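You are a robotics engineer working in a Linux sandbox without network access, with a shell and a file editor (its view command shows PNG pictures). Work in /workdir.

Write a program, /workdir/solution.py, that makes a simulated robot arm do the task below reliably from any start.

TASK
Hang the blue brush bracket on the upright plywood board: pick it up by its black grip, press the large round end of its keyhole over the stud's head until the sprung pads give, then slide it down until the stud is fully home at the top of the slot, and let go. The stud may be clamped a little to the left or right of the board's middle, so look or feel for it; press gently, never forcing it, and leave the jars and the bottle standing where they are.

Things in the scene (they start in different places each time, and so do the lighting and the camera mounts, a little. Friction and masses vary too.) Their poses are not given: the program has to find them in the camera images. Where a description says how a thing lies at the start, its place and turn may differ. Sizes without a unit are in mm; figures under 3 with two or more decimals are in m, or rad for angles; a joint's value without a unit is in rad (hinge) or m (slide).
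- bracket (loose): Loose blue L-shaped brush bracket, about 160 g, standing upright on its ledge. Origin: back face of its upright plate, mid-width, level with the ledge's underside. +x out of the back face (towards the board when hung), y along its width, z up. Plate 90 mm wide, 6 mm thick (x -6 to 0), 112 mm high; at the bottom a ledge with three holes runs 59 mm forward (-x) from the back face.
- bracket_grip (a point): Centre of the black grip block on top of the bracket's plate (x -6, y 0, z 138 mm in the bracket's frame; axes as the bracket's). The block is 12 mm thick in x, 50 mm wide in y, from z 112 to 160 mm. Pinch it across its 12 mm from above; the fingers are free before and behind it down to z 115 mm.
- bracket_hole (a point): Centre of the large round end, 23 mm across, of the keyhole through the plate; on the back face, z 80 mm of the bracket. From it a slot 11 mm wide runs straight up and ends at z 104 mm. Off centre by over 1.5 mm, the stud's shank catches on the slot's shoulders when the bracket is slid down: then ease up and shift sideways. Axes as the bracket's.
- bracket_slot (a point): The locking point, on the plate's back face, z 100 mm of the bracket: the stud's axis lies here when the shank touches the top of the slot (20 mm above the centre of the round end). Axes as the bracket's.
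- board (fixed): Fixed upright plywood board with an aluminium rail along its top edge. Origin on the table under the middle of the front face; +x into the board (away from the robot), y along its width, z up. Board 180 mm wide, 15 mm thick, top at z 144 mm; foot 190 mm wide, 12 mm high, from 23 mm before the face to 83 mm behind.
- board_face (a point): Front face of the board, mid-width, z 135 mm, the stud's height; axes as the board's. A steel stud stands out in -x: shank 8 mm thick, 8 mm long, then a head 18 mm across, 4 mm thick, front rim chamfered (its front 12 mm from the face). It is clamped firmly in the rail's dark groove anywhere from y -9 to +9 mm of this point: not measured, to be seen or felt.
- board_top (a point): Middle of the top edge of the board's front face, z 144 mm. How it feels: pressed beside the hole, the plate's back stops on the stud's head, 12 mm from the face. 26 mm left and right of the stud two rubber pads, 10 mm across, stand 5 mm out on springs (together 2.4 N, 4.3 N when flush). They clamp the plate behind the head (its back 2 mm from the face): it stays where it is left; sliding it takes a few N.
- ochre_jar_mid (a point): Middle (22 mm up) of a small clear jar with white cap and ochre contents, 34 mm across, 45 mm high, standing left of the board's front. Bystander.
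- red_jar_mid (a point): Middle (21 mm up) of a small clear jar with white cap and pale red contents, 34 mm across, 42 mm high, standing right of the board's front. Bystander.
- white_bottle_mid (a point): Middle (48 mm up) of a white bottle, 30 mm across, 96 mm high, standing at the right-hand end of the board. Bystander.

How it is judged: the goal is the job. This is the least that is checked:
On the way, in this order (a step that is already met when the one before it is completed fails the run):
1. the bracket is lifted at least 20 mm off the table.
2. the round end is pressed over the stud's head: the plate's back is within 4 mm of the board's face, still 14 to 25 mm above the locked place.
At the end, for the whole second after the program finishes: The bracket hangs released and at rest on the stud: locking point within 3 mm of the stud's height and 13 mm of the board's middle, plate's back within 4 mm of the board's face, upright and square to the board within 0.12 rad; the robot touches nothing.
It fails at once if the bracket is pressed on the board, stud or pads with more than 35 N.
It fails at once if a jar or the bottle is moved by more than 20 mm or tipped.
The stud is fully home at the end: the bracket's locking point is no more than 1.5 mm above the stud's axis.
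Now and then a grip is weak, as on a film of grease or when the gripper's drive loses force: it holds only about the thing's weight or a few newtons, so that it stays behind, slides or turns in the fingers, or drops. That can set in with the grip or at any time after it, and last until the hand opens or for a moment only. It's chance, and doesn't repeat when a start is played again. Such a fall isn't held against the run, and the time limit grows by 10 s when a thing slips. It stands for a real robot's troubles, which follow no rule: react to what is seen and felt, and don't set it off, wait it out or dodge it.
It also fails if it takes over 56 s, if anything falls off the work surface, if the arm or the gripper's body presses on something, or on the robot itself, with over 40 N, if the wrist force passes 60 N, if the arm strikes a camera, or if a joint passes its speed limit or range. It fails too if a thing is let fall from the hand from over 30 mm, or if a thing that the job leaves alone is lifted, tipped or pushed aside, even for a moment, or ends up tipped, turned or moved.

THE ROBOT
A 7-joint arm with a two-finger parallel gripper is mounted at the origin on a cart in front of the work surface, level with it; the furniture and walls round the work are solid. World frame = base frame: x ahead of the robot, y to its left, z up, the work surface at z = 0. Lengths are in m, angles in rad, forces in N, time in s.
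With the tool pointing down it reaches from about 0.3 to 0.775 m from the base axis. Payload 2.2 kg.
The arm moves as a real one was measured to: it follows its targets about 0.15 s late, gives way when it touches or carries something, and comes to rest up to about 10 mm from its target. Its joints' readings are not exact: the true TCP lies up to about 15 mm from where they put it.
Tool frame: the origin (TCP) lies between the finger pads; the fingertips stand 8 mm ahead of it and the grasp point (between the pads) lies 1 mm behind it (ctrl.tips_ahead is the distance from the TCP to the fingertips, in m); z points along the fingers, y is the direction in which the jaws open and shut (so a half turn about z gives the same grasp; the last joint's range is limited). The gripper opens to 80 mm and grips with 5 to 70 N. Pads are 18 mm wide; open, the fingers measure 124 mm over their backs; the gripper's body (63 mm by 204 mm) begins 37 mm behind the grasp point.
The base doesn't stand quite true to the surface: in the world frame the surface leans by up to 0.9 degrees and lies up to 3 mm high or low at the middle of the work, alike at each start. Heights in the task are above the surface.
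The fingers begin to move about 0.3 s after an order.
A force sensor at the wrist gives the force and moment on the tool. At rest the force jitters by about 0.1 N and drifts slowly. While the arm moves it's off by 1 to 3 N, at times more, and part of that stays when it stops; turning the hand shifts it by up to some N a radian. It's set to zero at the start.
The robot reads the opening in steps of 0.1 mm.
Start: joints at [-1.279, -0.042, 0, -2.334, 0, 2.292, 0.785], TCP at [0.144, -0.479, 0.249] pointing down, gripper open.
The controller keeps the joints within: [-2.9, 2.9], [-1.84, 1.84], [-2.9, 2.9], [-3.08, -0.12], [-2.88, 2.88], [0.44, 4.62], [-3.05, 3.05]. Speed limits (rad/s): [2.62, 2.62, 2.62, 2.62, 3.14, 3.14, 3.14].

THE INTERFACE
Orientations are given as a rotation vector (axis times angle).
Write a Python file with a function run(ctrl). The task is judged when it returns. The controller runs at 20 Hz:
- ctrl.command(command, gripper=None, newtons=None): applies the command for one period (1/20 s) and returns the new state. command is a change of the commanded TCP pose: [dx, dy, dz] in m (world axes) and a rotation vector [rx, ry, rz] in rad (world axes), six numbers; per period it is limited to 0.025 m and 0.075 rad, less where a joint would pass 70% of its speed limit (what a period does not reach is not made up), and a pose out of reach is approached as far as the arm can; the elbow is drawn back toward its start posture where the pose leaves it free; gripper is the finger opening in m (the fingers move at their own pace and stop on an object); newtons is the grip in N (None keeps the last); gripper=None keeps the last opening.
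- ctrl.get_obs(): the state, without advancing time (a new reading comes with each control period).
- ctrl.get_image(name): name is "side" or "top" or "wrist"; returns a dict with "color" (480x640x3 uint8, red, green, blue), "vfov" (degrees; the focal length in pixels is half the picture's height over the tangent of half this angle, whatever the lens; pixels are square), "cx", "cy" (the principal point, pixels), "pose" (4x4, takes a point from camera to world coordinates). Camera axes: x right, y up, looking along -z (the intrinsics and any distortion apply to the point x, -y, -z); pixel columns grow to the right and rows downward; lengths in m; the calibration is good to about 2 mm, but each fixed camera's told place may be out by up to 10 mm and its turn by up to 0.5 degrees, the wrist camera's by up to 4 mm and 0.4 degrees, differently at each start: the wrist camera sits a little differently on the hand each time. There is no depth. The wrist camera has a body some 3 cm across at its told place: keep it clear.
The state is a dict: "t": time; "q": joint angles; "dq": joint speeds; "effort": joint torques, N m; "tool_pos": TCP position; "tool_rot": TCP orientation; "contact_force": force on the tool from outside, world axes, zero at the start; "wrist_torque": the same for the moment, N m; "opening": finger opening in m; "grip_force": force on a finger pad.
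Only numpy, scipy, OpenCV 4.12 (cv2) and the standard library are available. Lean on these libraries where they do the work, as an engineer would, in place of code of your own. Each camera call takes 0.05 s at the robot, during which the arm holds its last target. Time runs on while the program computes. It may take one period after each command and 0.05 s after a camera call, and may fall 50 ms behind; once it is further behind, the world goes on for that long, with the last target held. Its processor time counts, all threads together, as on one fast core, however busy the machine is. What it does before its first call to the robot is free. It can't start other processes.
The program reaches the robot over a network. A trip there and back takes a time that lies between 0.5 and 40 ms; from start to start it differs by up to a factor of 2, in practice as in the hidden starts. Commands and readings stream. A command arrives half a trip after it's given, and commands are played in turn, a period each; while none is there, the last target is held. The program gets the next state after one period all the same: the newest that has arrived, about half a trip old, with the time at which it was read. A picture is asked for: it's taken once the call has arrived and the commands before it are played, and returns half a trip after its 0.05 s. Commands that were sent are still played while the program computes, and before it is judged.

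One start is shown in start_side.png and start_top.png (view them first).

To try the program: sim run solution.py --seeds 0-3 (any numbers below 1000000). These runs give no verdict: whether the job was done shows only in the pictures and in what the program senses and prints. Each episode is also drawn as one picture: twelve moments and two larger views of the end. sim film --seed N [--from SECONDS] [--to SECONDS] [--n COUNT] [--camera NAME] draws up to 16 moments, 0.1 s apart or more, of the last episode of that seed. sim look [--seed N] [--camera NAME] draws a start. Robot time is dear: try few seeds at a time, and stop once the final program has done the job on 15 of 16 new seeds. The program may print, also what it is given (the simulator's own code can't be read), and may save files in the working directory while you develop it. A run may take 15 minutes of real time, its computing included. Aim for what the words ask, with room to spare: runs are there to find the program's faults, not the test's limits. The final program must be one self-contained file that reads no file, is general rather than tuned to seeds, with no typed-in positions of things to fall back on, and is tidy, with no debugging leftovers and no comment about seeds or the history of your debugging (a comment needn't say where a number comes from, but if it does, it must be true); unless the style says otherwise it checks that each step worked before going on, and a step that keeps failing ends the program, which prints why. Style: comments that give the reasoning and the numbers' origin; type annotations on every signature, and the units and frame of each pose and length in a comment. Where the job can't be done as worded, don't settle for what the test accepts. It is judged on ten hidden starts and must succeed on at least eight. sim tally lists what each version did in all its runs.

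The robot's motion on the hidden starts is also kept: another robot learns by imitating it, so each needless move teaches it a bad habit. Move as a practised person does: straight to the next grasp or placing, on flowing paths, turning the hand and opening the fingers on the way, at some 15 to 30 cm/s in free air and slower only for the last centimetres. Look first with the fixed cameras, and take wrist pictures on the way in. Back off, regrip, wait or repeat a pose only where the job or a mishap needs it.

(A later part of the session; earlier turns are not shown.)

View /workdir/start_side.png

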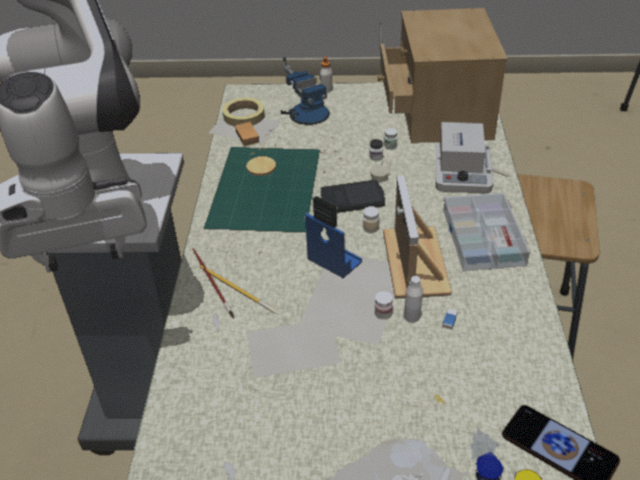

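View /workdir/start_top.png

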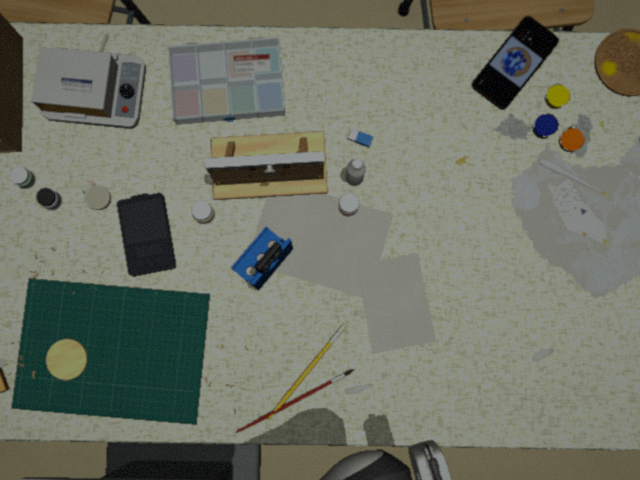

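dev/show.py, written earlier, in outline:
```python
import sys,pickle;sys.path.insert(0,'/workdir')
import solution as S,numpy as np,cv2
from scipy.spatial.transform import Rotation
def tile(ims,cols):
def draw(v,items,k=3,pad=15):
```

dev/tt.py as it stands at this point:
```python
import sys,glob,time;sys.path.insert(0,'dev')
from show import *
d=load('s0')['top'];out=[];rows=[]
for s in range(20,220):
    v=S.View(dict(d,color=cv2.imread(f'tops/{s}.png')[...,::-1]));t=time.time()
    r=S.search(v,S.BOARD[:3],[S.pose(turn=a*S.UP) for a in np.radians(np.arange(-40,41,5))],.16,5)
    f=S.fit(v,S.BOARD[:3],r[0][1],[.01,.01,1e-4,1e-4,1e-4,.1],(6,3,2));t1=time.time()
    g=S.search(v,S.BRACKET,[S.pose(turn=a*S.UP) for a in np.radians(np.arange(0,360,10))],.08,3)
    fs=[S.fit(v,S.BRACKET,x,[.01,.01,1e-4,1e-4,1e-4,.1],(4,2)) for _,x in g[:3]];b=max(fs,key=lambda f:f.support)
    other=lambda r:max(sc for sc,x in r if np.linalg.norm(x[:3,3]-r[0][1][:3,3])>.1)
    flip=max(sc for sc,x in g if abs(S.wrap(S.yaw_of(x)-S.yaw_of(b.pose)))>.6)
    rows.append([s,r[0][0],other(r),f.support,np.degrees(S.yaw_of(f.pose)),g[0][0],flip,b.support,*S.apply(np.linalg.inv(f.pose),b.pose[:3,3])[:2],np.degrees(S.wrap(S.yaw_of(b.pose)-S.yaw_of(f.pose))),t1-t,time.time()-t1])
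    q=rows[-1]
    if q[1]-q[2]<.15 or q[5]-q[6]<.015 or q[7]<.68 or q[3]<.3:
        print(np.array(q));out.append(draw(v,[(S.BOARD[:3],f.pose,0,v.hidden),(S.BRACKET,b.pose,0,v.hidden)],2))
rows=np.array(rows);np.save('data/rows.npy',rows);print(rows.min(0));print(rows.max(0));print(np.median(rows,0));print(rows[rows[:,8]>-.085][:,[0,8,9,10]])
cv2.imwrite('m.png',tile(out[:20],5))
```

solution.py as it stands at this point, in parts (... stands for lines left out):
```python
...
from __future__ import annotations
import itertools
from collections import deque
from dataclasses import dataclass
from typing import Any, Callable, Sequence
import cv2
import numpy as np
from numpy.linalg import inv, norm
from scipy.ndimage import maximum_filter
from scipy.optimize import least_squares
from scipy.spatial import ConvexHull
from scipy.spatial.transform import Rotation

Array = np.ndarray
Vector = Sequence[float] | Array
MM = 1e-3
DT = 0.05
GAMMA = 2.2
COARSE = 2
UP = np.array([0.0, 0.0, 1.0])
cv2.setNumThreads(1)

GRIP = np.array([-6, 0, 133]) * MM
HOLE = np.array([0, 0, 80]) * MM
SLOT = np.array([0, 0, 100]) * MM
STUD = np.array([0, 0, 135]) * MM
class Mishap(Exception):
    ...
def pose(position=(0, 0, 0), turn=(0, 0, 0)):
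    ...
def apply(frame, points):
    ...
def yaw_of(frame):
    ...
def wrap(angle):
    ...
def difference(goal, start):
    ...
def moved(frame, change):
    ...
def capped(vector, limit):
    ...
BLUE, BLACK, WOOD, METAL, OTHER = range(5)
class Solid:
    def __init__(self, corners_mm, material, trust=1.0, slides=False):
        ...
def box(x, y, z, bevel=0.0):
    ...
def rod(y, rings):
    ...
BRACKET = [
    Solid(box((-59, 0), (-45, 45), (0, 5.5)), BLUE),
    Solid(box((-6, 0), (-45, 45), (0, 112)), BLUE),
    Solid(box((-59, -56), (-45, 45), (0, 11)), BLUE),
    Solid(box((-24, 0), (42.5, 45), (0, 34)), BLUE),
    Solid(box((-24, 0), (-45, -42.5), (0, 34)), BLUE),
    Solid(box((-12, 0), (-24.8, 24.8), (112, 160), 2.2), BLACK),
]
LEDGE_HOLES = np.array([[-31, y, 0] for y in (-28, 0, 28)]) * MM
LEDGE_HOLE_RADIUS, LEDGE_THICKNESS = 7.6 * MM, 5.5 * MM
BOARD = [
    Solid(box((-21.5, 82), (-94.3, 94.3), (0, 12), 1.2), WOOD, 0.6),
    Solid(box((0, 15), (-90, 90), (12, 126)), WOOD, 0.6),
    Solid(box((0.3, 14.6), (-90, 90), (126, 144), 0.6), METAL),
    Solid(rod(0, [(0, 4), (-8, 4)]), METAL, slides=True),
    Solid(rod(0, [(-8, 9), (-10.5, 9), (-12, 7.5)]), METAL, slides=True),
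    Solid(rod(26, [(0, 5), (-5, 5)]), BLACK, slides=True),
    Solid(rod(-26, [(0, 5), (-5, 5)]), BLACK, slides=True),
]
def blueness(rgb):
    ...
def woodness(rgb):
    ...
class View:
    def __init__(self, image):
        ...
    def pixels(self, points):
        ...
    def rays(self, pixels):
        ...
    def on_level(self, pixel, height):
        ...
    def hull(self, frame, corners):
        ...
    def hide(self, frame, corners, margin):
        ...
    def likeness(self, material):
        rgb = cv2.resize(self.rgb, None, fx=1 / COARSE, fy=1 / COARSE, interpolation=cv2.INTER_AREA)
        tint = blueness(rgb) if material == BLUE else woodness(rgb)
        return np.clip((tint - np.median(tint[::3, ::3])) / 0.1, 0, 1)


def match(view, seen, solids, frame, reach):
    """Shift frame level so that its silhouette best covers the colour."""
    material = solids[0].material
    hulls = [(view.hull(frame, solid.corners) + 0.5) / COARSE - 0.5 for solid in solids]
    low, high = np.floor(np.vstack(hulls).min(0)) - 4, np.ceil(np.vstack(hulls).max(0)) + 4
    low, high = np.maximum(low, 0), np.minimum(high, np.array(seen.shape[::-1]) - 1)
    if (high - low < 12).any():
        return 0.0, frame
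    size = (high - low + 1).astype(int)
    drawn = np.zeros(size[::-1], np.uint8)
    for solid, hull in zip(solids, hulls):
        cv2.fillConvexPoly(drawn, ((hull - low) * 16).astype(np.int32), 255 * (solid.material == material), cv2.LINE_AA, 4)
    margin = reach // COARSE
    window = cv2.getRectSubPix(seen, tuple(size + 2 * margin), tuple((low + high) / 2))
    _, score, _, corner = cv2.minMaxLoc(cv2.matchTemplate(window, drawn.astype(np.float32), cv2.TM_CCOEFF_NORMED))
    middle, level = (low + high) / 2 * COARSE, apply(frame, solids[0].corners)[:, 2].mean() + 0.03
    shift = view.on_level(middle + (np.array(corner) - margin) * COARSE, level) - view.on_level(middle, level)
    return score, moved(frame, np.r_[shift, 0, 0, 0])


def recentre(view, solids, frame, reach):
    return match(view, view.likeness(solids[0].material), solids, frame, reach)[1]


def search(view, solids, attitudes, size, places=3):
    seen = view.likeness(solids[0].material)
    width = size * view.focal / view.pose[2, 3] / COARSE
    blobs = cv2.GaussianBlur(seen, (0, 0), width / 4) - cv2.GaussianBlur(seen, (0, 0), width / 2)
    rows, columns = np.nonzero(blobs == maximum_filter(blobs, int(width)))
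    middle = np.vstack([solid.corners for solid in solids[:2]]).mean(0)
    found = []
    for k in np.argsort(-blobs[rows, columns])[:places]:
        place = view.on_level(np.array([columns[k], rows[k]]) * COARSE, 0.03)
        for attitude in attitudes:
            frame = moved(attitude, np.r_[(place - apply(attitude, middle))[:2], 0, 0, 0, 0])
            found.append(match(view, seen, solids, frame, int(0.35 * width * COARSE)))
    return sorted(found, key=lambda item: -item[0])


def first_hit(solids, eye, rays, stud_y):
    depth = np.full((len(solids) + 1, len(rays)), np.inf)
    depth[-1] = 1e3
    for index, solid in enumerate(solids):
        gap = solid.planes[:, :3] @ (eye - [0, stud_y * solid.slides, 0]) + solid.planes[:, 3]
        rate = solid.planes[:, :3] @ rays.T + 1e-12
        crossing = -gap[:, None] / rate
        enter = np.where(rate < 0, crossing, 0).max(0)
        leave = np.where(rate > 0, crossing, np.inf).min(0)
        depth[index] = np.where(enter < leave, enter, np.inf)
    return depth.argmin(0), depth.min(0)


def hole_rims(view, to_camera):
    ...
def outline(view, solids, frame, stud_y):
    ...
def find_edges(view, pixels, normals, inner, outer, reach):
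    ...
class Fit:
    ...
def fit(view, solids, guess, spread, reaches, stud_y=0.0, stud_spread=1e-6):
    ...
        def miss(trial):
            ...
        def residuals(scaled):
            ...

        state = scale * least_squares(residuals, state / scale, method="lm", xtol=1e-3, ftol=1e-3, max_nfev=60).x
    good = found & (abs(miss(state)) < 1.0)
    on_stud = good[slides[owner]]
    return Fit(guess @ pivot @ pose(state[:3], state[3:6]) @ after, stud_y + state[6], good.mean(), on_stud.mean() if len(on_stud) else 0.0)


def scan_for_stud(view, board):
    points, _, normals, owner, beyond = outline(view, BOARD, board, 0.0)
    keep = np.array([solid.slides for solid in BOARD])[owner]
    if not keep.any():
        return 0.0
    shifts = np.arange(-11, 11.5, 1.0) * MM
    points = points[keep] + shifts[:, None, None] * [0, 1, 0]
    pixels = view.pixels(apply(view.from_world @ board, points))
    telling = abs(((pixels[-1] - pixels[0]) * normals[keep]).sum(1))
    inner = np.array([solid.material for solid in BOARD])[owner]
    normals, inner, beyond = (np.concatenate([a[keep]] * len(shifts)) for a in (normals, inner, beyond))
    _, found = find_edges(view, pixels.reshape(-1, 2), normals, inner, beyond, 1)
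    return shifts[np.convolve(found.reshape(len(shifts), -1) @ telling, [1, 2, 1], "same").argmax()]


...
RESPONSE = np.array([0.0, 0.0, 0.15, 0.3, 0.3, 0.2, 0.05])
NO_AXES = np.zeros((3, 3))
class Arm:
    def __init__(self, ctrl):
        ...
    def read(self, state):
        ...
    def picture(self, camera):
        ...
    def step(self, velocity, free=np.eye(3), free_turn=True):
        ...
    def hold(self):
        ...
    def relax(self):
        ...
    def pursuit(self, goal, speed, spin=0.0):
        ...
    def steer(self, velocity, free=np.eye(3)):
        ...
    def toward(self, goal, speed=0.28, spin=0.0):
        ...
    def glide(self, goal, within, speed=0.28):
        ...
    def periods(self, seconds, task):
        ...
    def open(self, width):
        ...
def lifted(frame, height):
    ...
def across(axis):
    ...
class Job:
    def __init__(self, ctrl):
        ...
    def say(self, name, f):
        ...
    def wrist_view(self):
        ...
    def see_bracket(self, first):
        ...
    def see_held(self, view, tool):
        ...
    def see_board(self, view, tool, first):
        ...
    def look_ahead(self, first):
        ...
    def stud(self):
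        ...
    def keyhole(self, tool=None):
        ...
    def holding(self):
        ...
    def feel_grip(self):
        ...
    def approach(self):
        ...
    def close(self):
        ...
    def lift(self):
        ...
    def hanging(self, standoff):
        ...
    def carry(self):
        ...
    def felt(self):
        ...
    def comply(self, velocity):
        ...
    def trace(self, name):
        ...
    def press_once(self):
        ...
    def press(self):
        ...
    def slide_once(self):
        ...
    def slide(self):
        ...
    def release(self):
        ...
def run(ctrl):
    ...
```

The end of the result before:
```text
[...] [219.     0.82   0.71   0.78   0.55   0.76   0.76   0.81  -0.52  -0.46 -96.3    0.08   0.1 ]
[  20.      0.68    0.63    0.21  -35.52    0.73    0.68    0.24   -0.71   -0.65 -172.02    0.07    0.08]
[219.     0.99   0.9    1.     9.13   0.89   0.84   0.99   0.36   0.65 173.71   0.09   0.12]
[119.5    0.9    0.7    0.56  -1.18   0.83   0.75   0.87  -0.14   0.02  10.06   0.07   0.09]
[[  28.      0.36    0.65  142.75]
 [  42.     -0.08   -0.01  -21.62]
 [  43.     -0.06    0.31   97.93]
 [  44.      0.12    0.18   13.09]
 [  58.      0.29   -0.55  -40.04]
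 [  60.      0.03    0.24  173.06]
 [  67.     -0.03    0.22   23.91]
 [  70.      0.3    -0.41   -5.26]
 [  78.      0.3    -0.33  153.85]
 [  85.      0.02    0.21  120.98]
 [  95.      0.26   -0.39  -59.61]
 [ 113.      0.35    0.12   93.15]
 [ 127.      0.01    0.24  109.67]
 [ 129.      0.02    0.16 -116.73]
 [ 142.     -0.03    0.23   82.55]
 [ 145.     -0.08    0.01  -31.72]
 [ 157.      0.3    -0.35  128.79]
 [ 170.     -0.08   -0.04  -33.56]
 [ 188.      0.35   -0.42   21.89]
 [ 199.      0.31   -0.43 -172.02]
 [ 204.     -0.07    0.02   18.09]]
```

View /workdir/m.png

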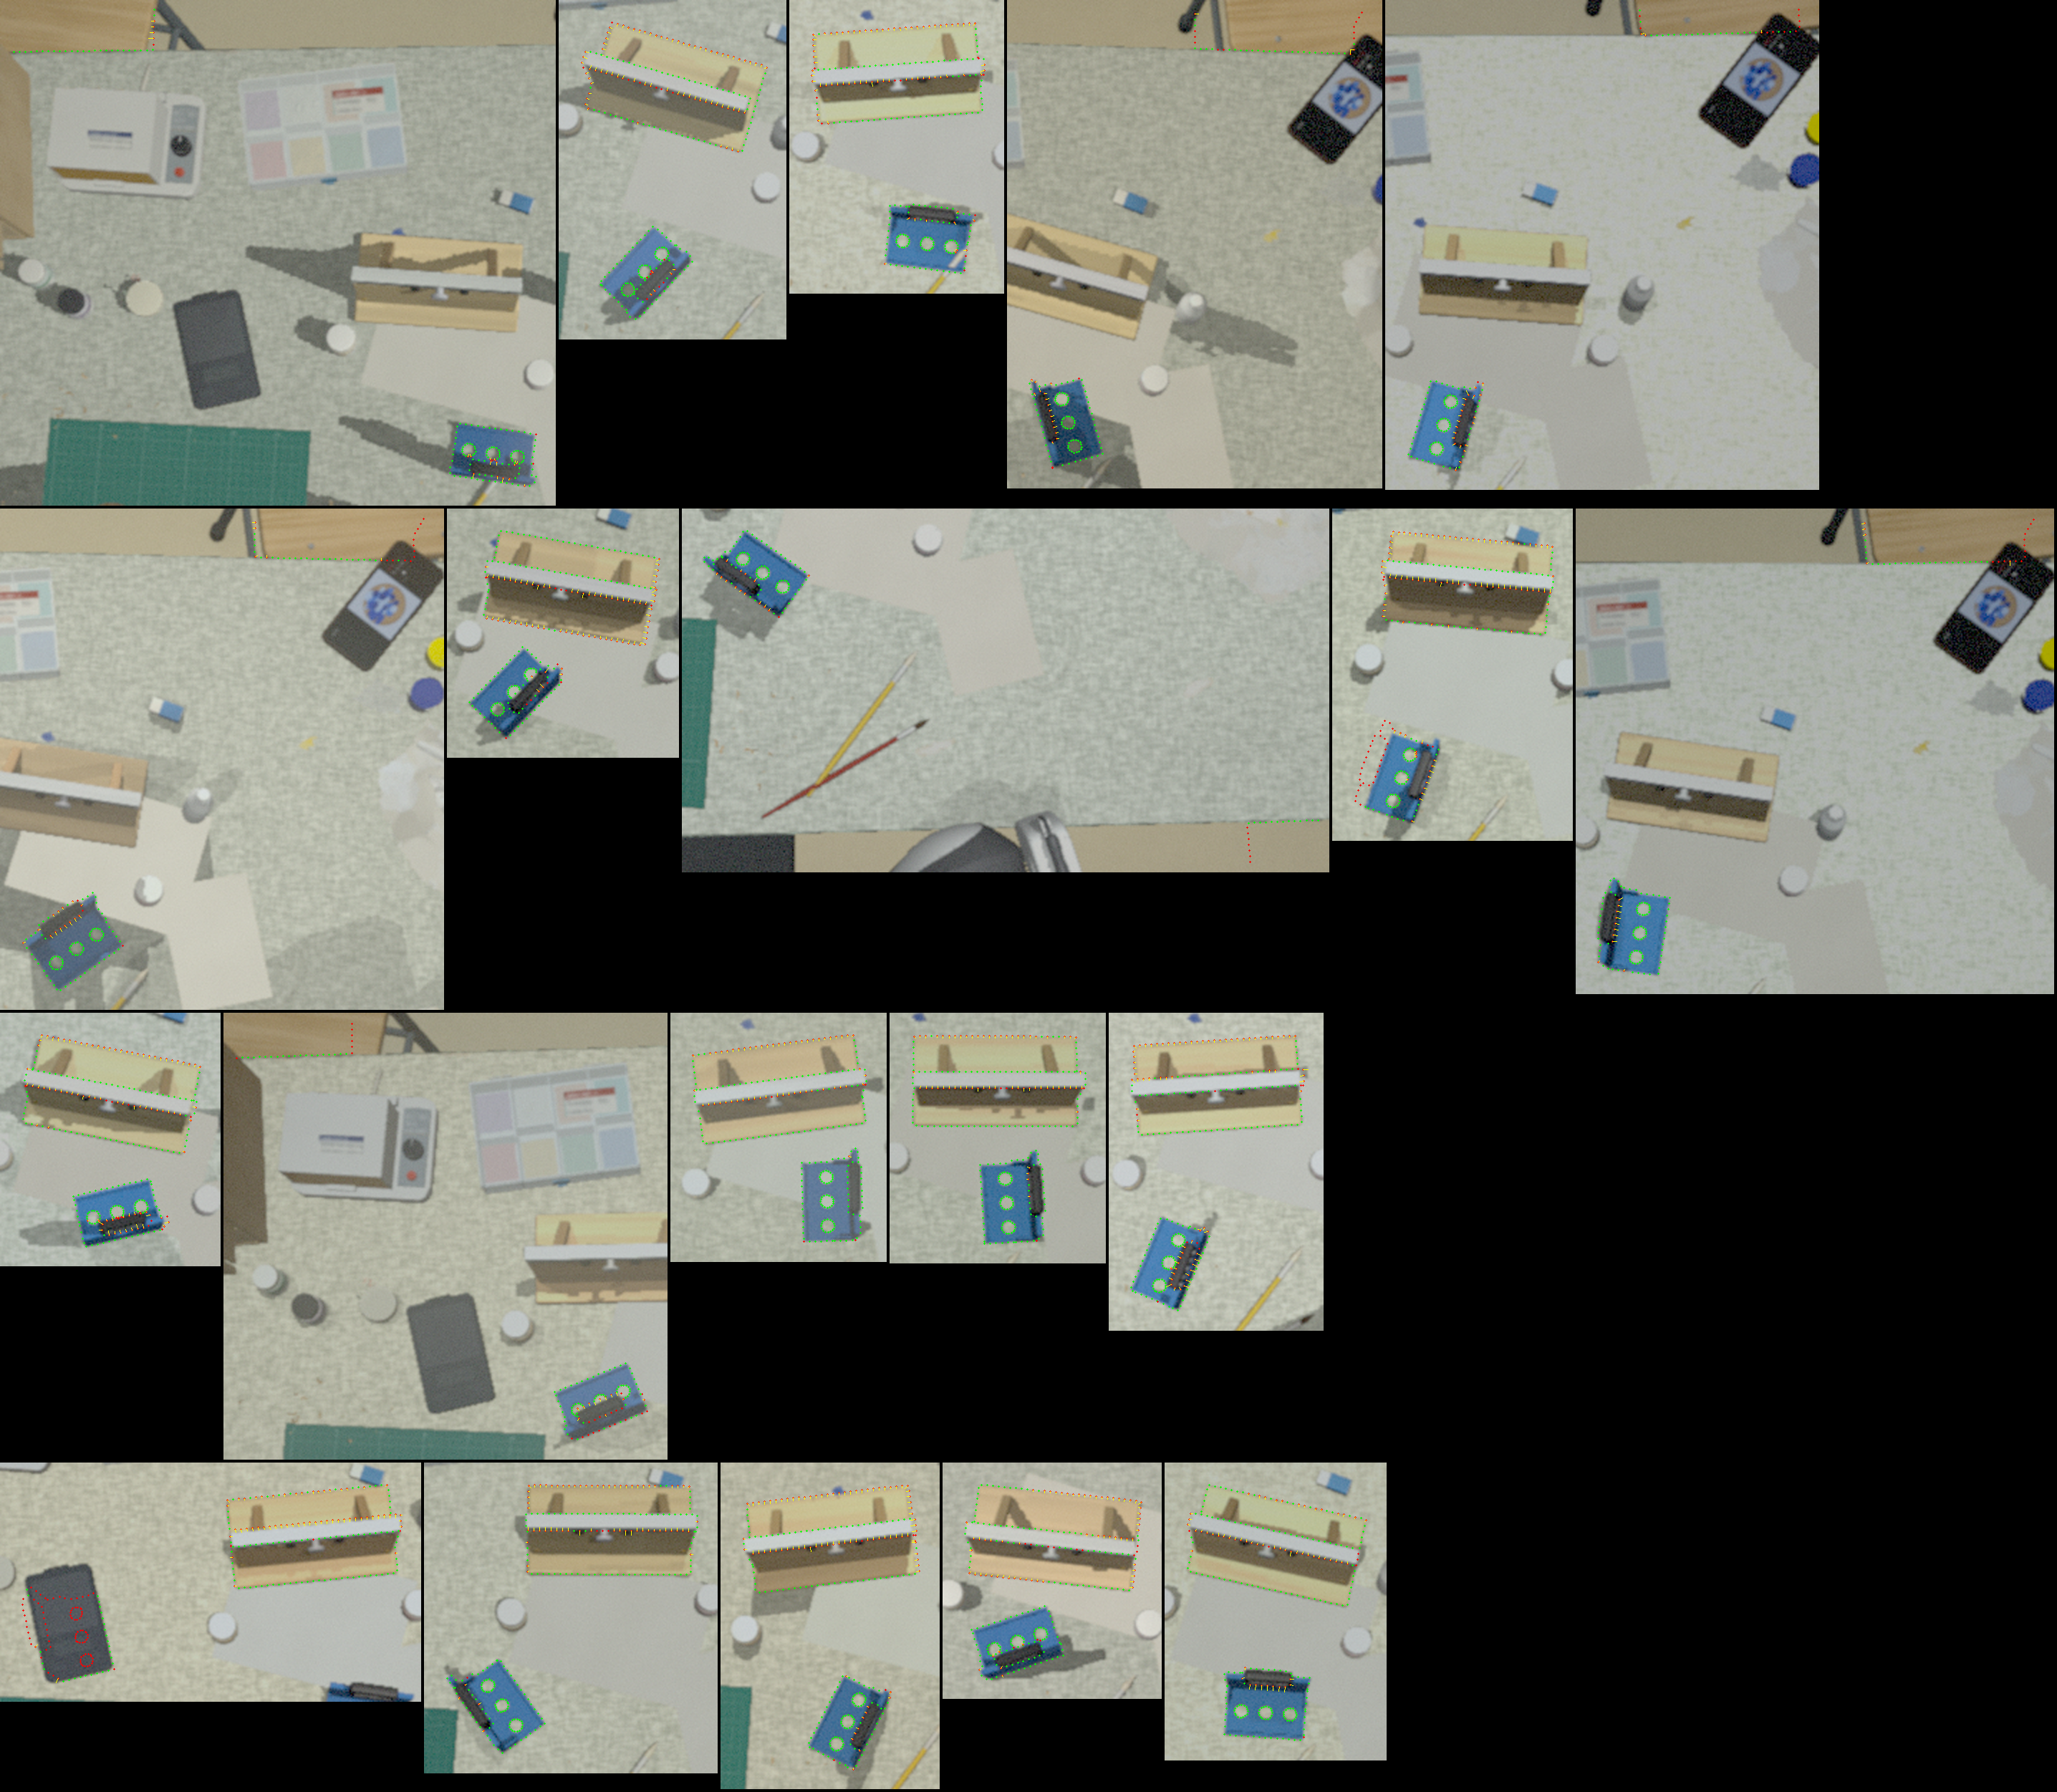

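```bash
cd /workdir; python3 - <<'E'
s=open('solution.py').read()
def rep(a,b):
    global s
    assert a in s,a
    s=s.replace(a,b)
rep("""        tint = blueness(rgb) if material == BLUE else woodness(rgb)
        return np.clip((tint - np.median(tint[::3, ::3])) / 0.1, 0, 1)
""","""        if material == BLUE:
            return np.clip((blueness(rgb) - 0.02) / 0.08, 0, 1)
        tint = woodness(rgb)
        return np.clip((tint - np.median(tint[::3, ::3])) / 0.1, 0, 1)
""")
rep("""    for solid, hull in zip(solids, hulls):
        cv2.fillConvexPoly(drawn, ((hull - low) * 16).astype(np.int32), 255 * (solid.material == material), cv2.LINE_AA, 4)
""","""    layers = [(hull, solid.material == material) for solid, hull in zip(solids, hulls)]
    if solids is BRACKET:
        layers[1:1] = [((view.hull(frame, hole + 0.9 * LEDGE_HOLE_RADIUS * RING) + 0.5) / COARSE - 0.5, False) for hole in LEDGE_HOLES]
    for hull, coloured in layers:
        cv2.fillConvexPoly(drawn, ((hull - low) * 16).astype(np.int32), 255 * coloured, cv2.LINE_8, 4)
""")
rep("GAMMA = 2.2","GAMMA = 2.2\nRING = Rotation.from_euler('z', np.arange(0, 360, 22.5), degrees=True).apply([1, 0, 0])")
a=s.index("def search(");b=s.index("def first_hit")
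s=s[:a]+s[b:]
rep("def scan_for_stud",'''def search(view, solids, attitudes, size, spread):
    seen = view.likeness(solids[0].material)
    width = size * view.focal / view.pose[2, 3] / COARSE
    blobs = cv2.GaussianBlur(seen, (0, 0), width / 4) - cv2.GaussianBlur(seen, (0, 0), width / 2)
    rows, columns = np.nonzero((blobs == maximum_filter(blobs, int(width))) & (blobs > 0.03))
    places = [view.on_level(np.array([columns[k], rows[k]]) * COARSE, 0.03) for k in np.argsort(-blobs[rows, columns])]
    middle = np.vstack([solid.corners for solid in solids[:2]]).mean(0)
    matches = [match(view, seen, solids, moved(attitude, np.r_[(place - apply(attitude, middle))[:2], 0, 0, 0, 0]), int(0.35 * width * COARSE))
               for place in [p for p in places if 0.3 < p[0] and norm(p[:2]) < 0.8][:2] for attitude in attitudes]
    matches.sort(key=lambda item: -item[0])
    rivals = []
    for score, frame in matches:
        if score > max(0.5, matches[0][0] - 0.1) and all(norm(difference(frame, other)) > 0.25 for other in rivals):
            rivals.append(frame)
    reach = 5 if view.pose[2, 3] > 0.8 else 14
    fits = [fit(view, solids, frame, spread, (reach, reach // 2 + 1, 2)) for frame in rivals[:4]]
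    return sorted(fits, key=lambda found: -found.support)


def scan_for_stud''')
open('solution.py','w').write(s)
E
cat > dev/tt.py <<'E'
import sys,glob,time;sys.path.insert(0,'dev')
from show import *
d=load('s0')['top'];out=[];rows=[];flat=[.01,.01,1e-4,1e-4,1e-4,.1]
for s in range(20,220):
    v=S.View(dict(d,color=cv2.imread(f'tops/{s}.png')[...,::-1]));t=time.time()
    r=S.search(v,S.BOARD[:3],[S.pose(turn=a*S.UP) for a in np.radians(np.arange(-40,41,5))],.16,flat);t1=time.time()
    g=S.search(v,S.BRACKET,[S.pose(turn=a*S.UP) for a in np.radians(np.arange(0,360,10))],.08,flat)
    if not r or not g: print(s,'none',len(r),len(g));continue
    f,b=r[0],g[0]
    flip=max([0]+[x.support for x in g if abs(S.wrap(S.yaw_of(x.pose)-S.yaw_of(b.pose)))>.3])
    rows.append([s,len(r),f.support,*f.pose[:2,3],np.degrees(S.yaw_of(f.pose)),b.support,flip,*S.apply(np.linalg.inv(f.pose),b.pose[:3,3])[:2],np.degrees(S.wrap(S.yaw_of(b.pose)-S.yaw_of(f.pose))),t1-t,time.time()-t1])
    q=rows[-1]
    if q[6]-q[7]<.15 or q[6]<.7 or q[2]<.33:
        print(np.array(q));out.append(draw(v,[(S.BOARD[:3],f.pose,0,v.hidden),(S.BRACKET,b.pose,0,v.hidden)],2))
rows=np.array(rows);np.save('data/rows.npy',rows);print(rows.min(0));print(rows.max(0));print(np.median(rows,0));print(rows[rows[:,8]>-.085][:,[0,8,9,10]])
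cv2.imwrite('m.png',tile(out[:20],5))
E
python3 dev/tt.py
```

View /workdir/m.png

```text
[75.    1.    0.3   0.59 -0.24  0.4   0.91  0.   -0.16  0.04 66.44  0.05  0.07]
[  98.      2.      0.13    0.65    0.27   13.09    0.75    0.51   -0.38   -0.42 -163.21    0.06    0.08]
[143.     1.     0.56   0.57  -0.24   0.5    0.68   0.43  -0.16   0.05 139.3    0.05   0.06]
[163.     1.     0.31   0.62  -0.31   5.12   0.83   0.    -0.11   0.15 -28.25   0.05   0.06]
[ 171.      1.      0.72    0.62   -0.32  -10.26    0.66    0.     -0.19   -0.01 -135.14    0.05    0.04]
[ 173.      1.      0.48    0.58   -0.31   -4.71    0.69    0.49   -0.15   -0.02 -171.08    0.04    0.09]
[ 179.      1.      0.3     0.59   -0.27  -12.81    0.82    0.38   -0.15    0.03 -115.94    0.05    0.05]
[  20.      1.      0.13    0.49   -0.41  -17.55    0.66    0.     -0.38   -0.47 -179.6     0.04    0.04]
[219.     3.     0.95   0.72   0.29  13.09   0.99   0.61   0.12   0.24 176.27   0.07   0.09]
[119.5    1.     0.56   0.6   -0.26  -3.71   0.87   0.    -0.14   0.01  -0.53   0.05   0.06]
[[  42.     -0.08   -0.01  -21.25]
 [  44.      0.12    0.18   12.82]
 [  60.      0.03    0.24  173.33]
 [  67.     -0.03    0.22   23.17]
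 [  85.      0.02    0.21  121.1 ]
 [ 127.      0.01    0.24  109.64]
 [ 129.      0.02    0.16 -116.71]
 [ 130.     -0.04    0.19   -6.15]
 [ 142.     -0.03    0.23   82.48]
 [ 170.     -0.08   -0.04  -33.54]
 [ 178.     -0.08    0.01   -9.04]
 [ 195.     -0.06    0.24  119.66]
 [ 204.     -0.07    0.02   17.6 ]]
```

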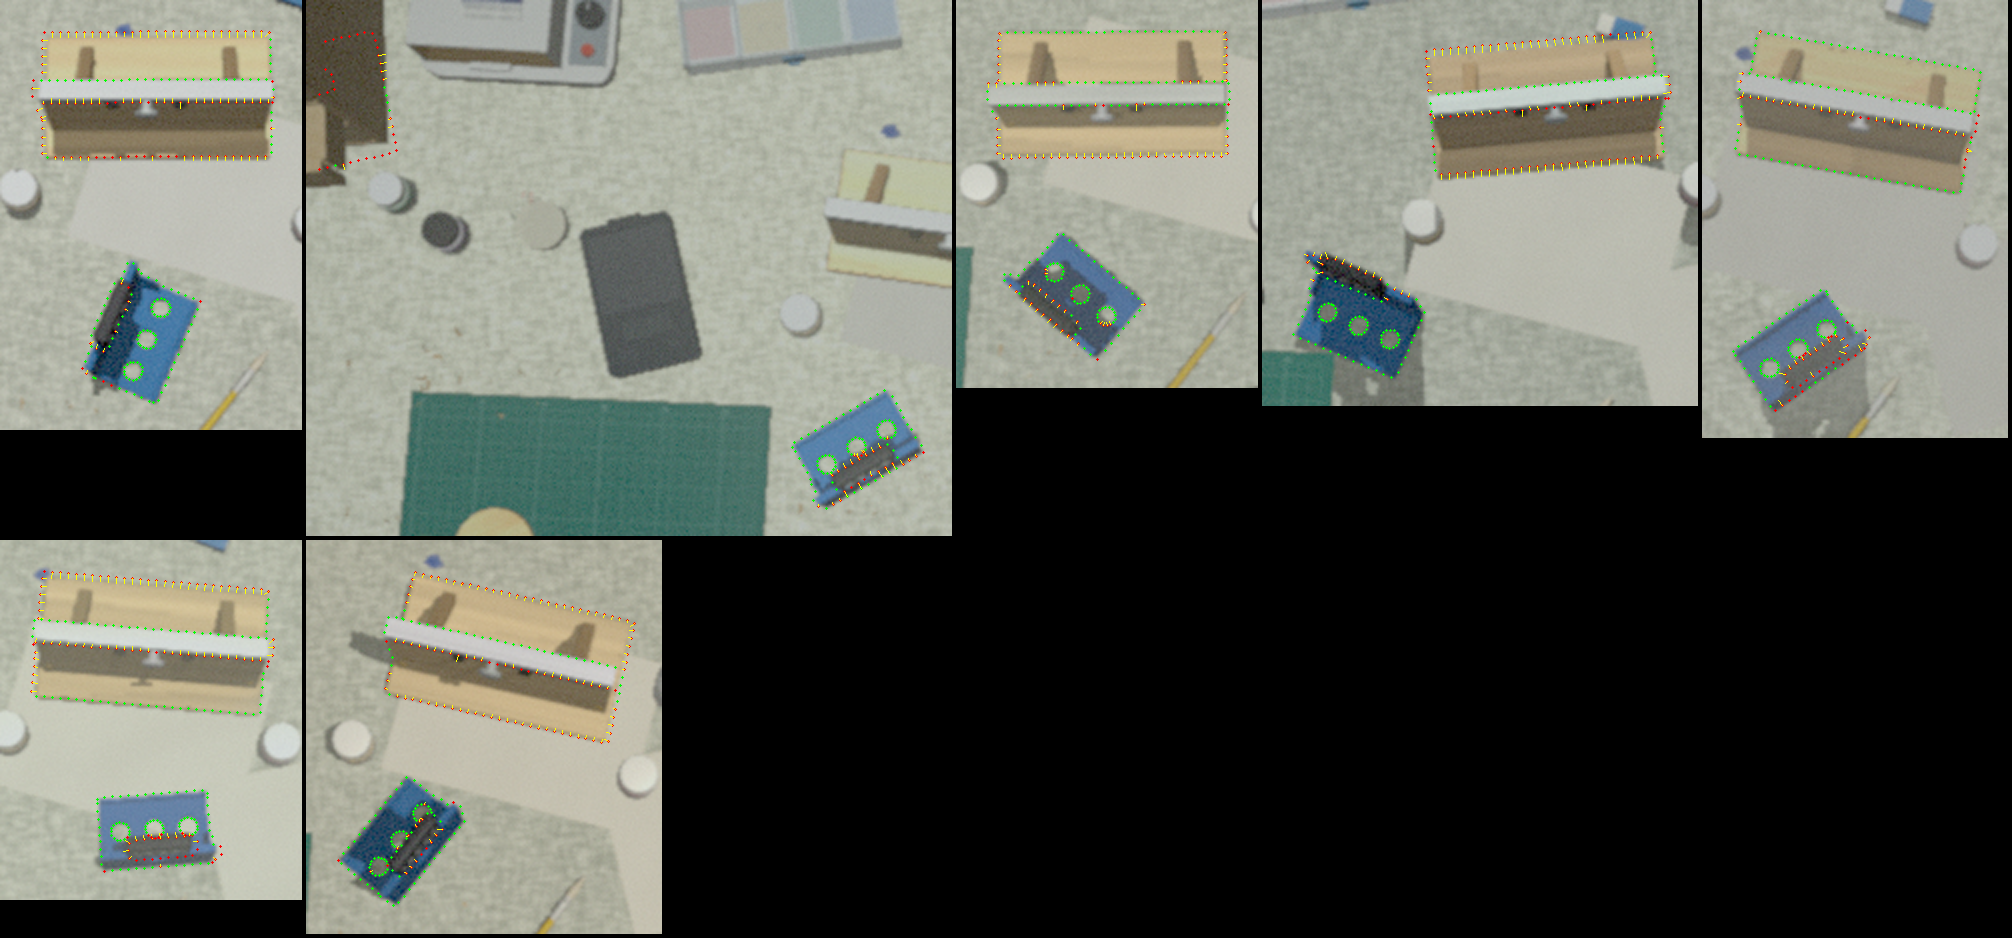

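```bash
cd /workdir; python3 - <<'E'
s=open('solution.py').read()
def rep(a,b):
    global s
    assert a in s,a
    s=s.replace(a,b)
rep("""    rows, columns = np.nonzero((blobs == maximum_filter(blobs, int(width))) & (blobs > 0.03))
""","""    peaks = (blobs == maximum_filter(blobs, int(width), mode="constant", cval=np.inf)) & (blobs > 0.03)
    rows, columns = np.nonzero(peaks)
""")
rep("np.median(tint[::3, ::3])) / 0.1,","np.median(tint[::3, ::3])) / 0.07,")
open('solution.py','w').write(s)
E
python3 dev/tt.py | head -12; cat > dev/t5.py <<'E'
import sys,glob,time;sys.path.insert(0,'dev')
from show import *
def rest(turn):
    T=S.pose(turn=turn);T[2,3]=-min(S.apply(T,s.corners)[:,2].min() for s in S.BRACKET);return T
REST=[rest(t) for t in [(0,0,0),(0,np.pi/2,0),(0,-np.pi/2-np.arctan2(47,148),0),(np.pi/2,0,0),(-np.pi/2,0,0),(0,.3,0)]]
out=[]
for n in 'rc82df3 ra8659f r75c81b r81a918 r6789f2 rbe799c rf19df9 r8c97d9'.split():
    R=load(n);v=S.View(R['img'][-1][1]);t=time.time()
    g=S.search(v,S.BRACKET,[S.pose((0,0,.005),a*S.UP)@r for r in REST for a in np.radians(np.arange(0,360,12))],.08,[.01,.01,.01,.15,.15,.15])
    print(n,'%.2f'%(time.time()-t),[(round(f.support,2),f.pose[2,:].round(3)) for f in g])
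    out.append(draw(v,[(S.BRACKET,g[0].pose,0,v.hidden)] if g else [],2))
cv2.imwrite('m.png',tile(out,4))
E
python3 dev/t5.py
```

View /workdir/m.png

```text
[75.    1.    0.3   0.59 -0.24  0.4   0.91  0.   -0.16  0.04 66.44  0.05  0.06]
[143.     1.     0.56   0.57  -0.24   0.53   0.68   0.43  -0.16   0.05 139.27   0.05   0.06]
[ 171.      1.      0.72    0.62   -0.32  -10.26    0.66    0.     -0.19   -0.01 -135.14    0.05    0.05]
[ 173.      1.      0.48    0.58   -0.31   -4.72    0.69    0.49   -0.15   -0.02 -171.08    0.06    0.11]
[ 179.      1.      0.29    0.59   -0.27  -12.83    0.82    0.38   -0.15    0.03 -115.92    0.06    0.06]
[  20.      1.      0.29    0.49   -0.41  -17.55    0.66    0.     -0.25   -0.21 -179.6     0.04    0.04]
[219.     1.     0.95   0.66  -0.19   9.14   0.99   0.61   0.12   0.24 176.27   0.07   0.11]
[119.5    1.     0.56   0.6   -0.26  -3.96   0.87   0.    -0.14   0.01  -0.53   0.05   0.06]
[[  42.     -0.08   -0.01  -21.24]
 [  44.      0.12    0.18   12.82]
 [  60.      0.03    0.24  173.33]
 [  67.     -0.03    0.22   23.17]
rc82df3 0.30 [(np.float64(0.9), array([ 0.04, -1.  , -0.01,  0.06]))]
ra8659f 0.61 [(np.float64(0.75), array([-0.99,  0.02,  0.13,  0.01])), (np.float64(0.58), array([ 1.  ,  0.03, -0.08,  0.03])), (np.float64(0.48), array([ 0.98,  0.14, -0.17,  0.04])), (np.float64(0.33), array([-1.  ,  0.02, -0.02,  0.01]))]
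r75c81b 0.32 [(np.float64(0.85), array([ 0.01, -0.02,  1.  ,  0.01])), (np.float64(0.22), array([-0.05,  0.02,  1.  ,  0.01])), (np.float64(0.15), array([ 0.06, -0.01,  1.  ,  0.  ]))]
r81a918 0.31 [(np.float64(0.95), array([-0.3 , -0.08,  0.95,  0.01])), (np.float64(0.36), array([-0.99, -0.12,  0.03,  0.01]))]
r6789f2 0.51 [(np.float64(0.23), array([ 0.  , -1.  ,  0.03,  0.04])), (np.float64(0.23), array([ 0.01, -1.  ,  0.07,  0.05])), (np.float64(0.06), array([-0.29, -0.04,  0.96,  0.  ]))]
rbe799c 0.31 [(np.float64(0.95), array([-0.  , -0.03,  1.  ,  0.01])), (np.float64(0.13), array([ 0.05, -0.01,  1.  ,  0.  ]))]
rf19df9 0.64 [(np.float64(0.18), array([-0.98,  0.18,  0.11, -0.01])), (np.float64(0.15), array([-0.99,  0.14,  0.08, -0.  ])), (np.float64(0.09), array([-0.02, -1.  ,  0.09,  0.03])), (np.float64(0.05), array([-1.  , -0.05,  0.05,  0.  ]))]
r8c97d9 0.31 [(np.float64(0.53), array([-0.9 ,  0.43,  0.04,  0.02])), (np.float64(0.41), array([ 0.99,  0.05, -0.15,  0.05])), (np.float64(0.37), array([-1.  ,  0.06, -0.06,  0.01]))]
```

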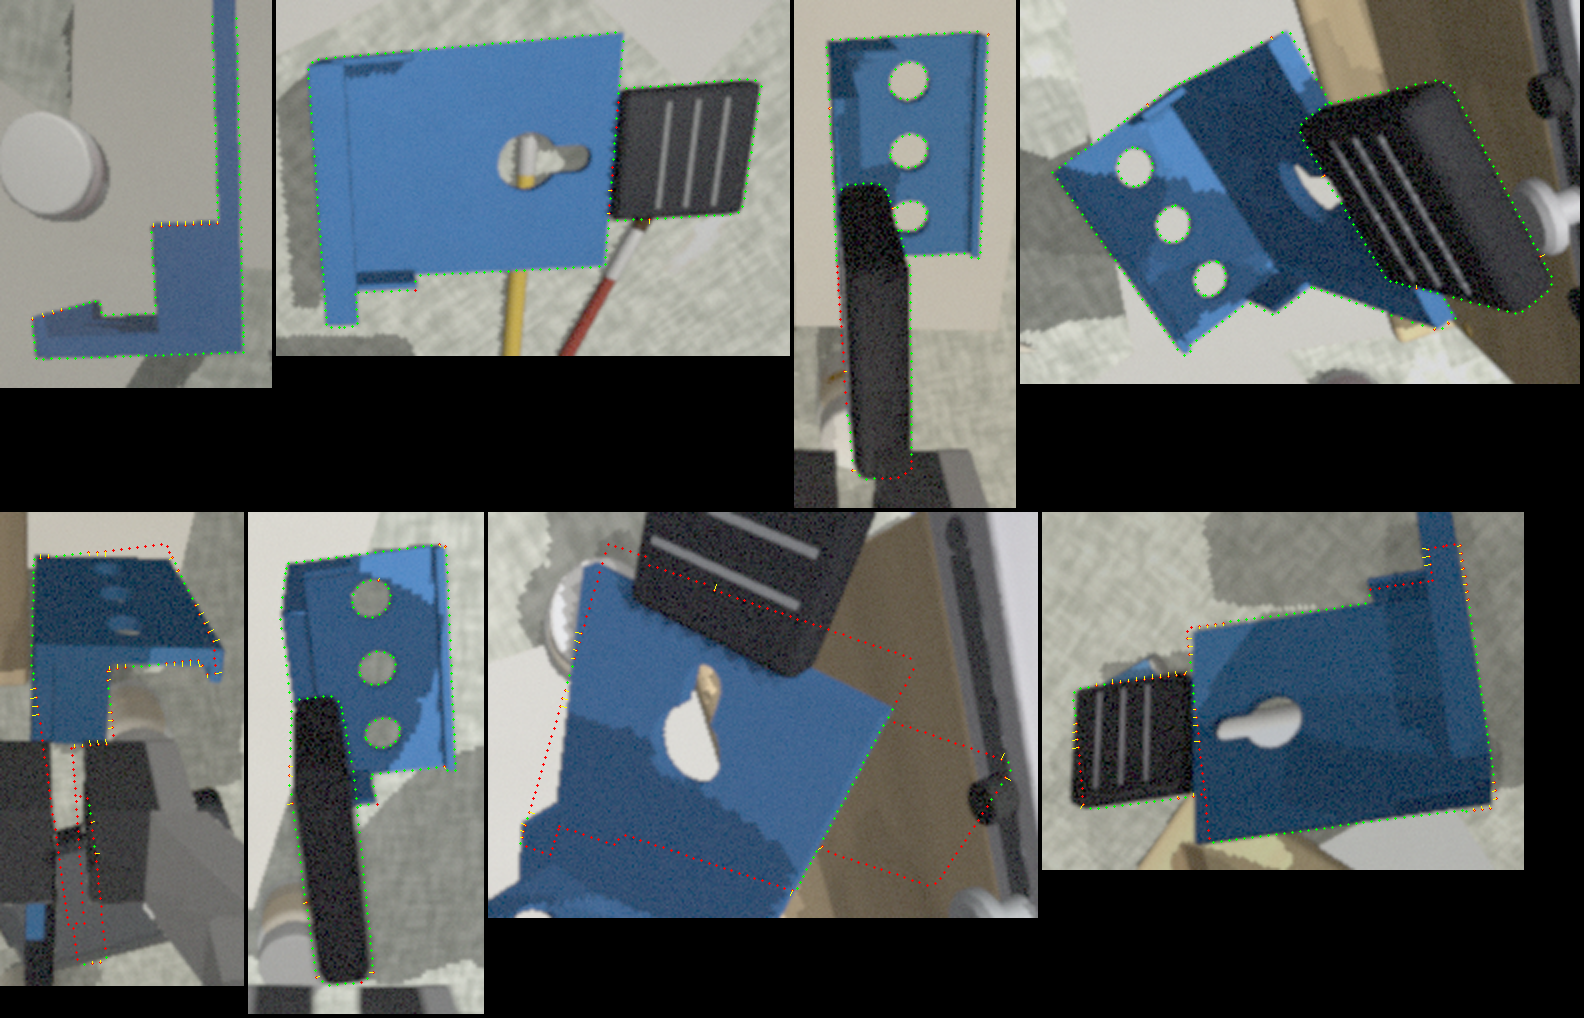

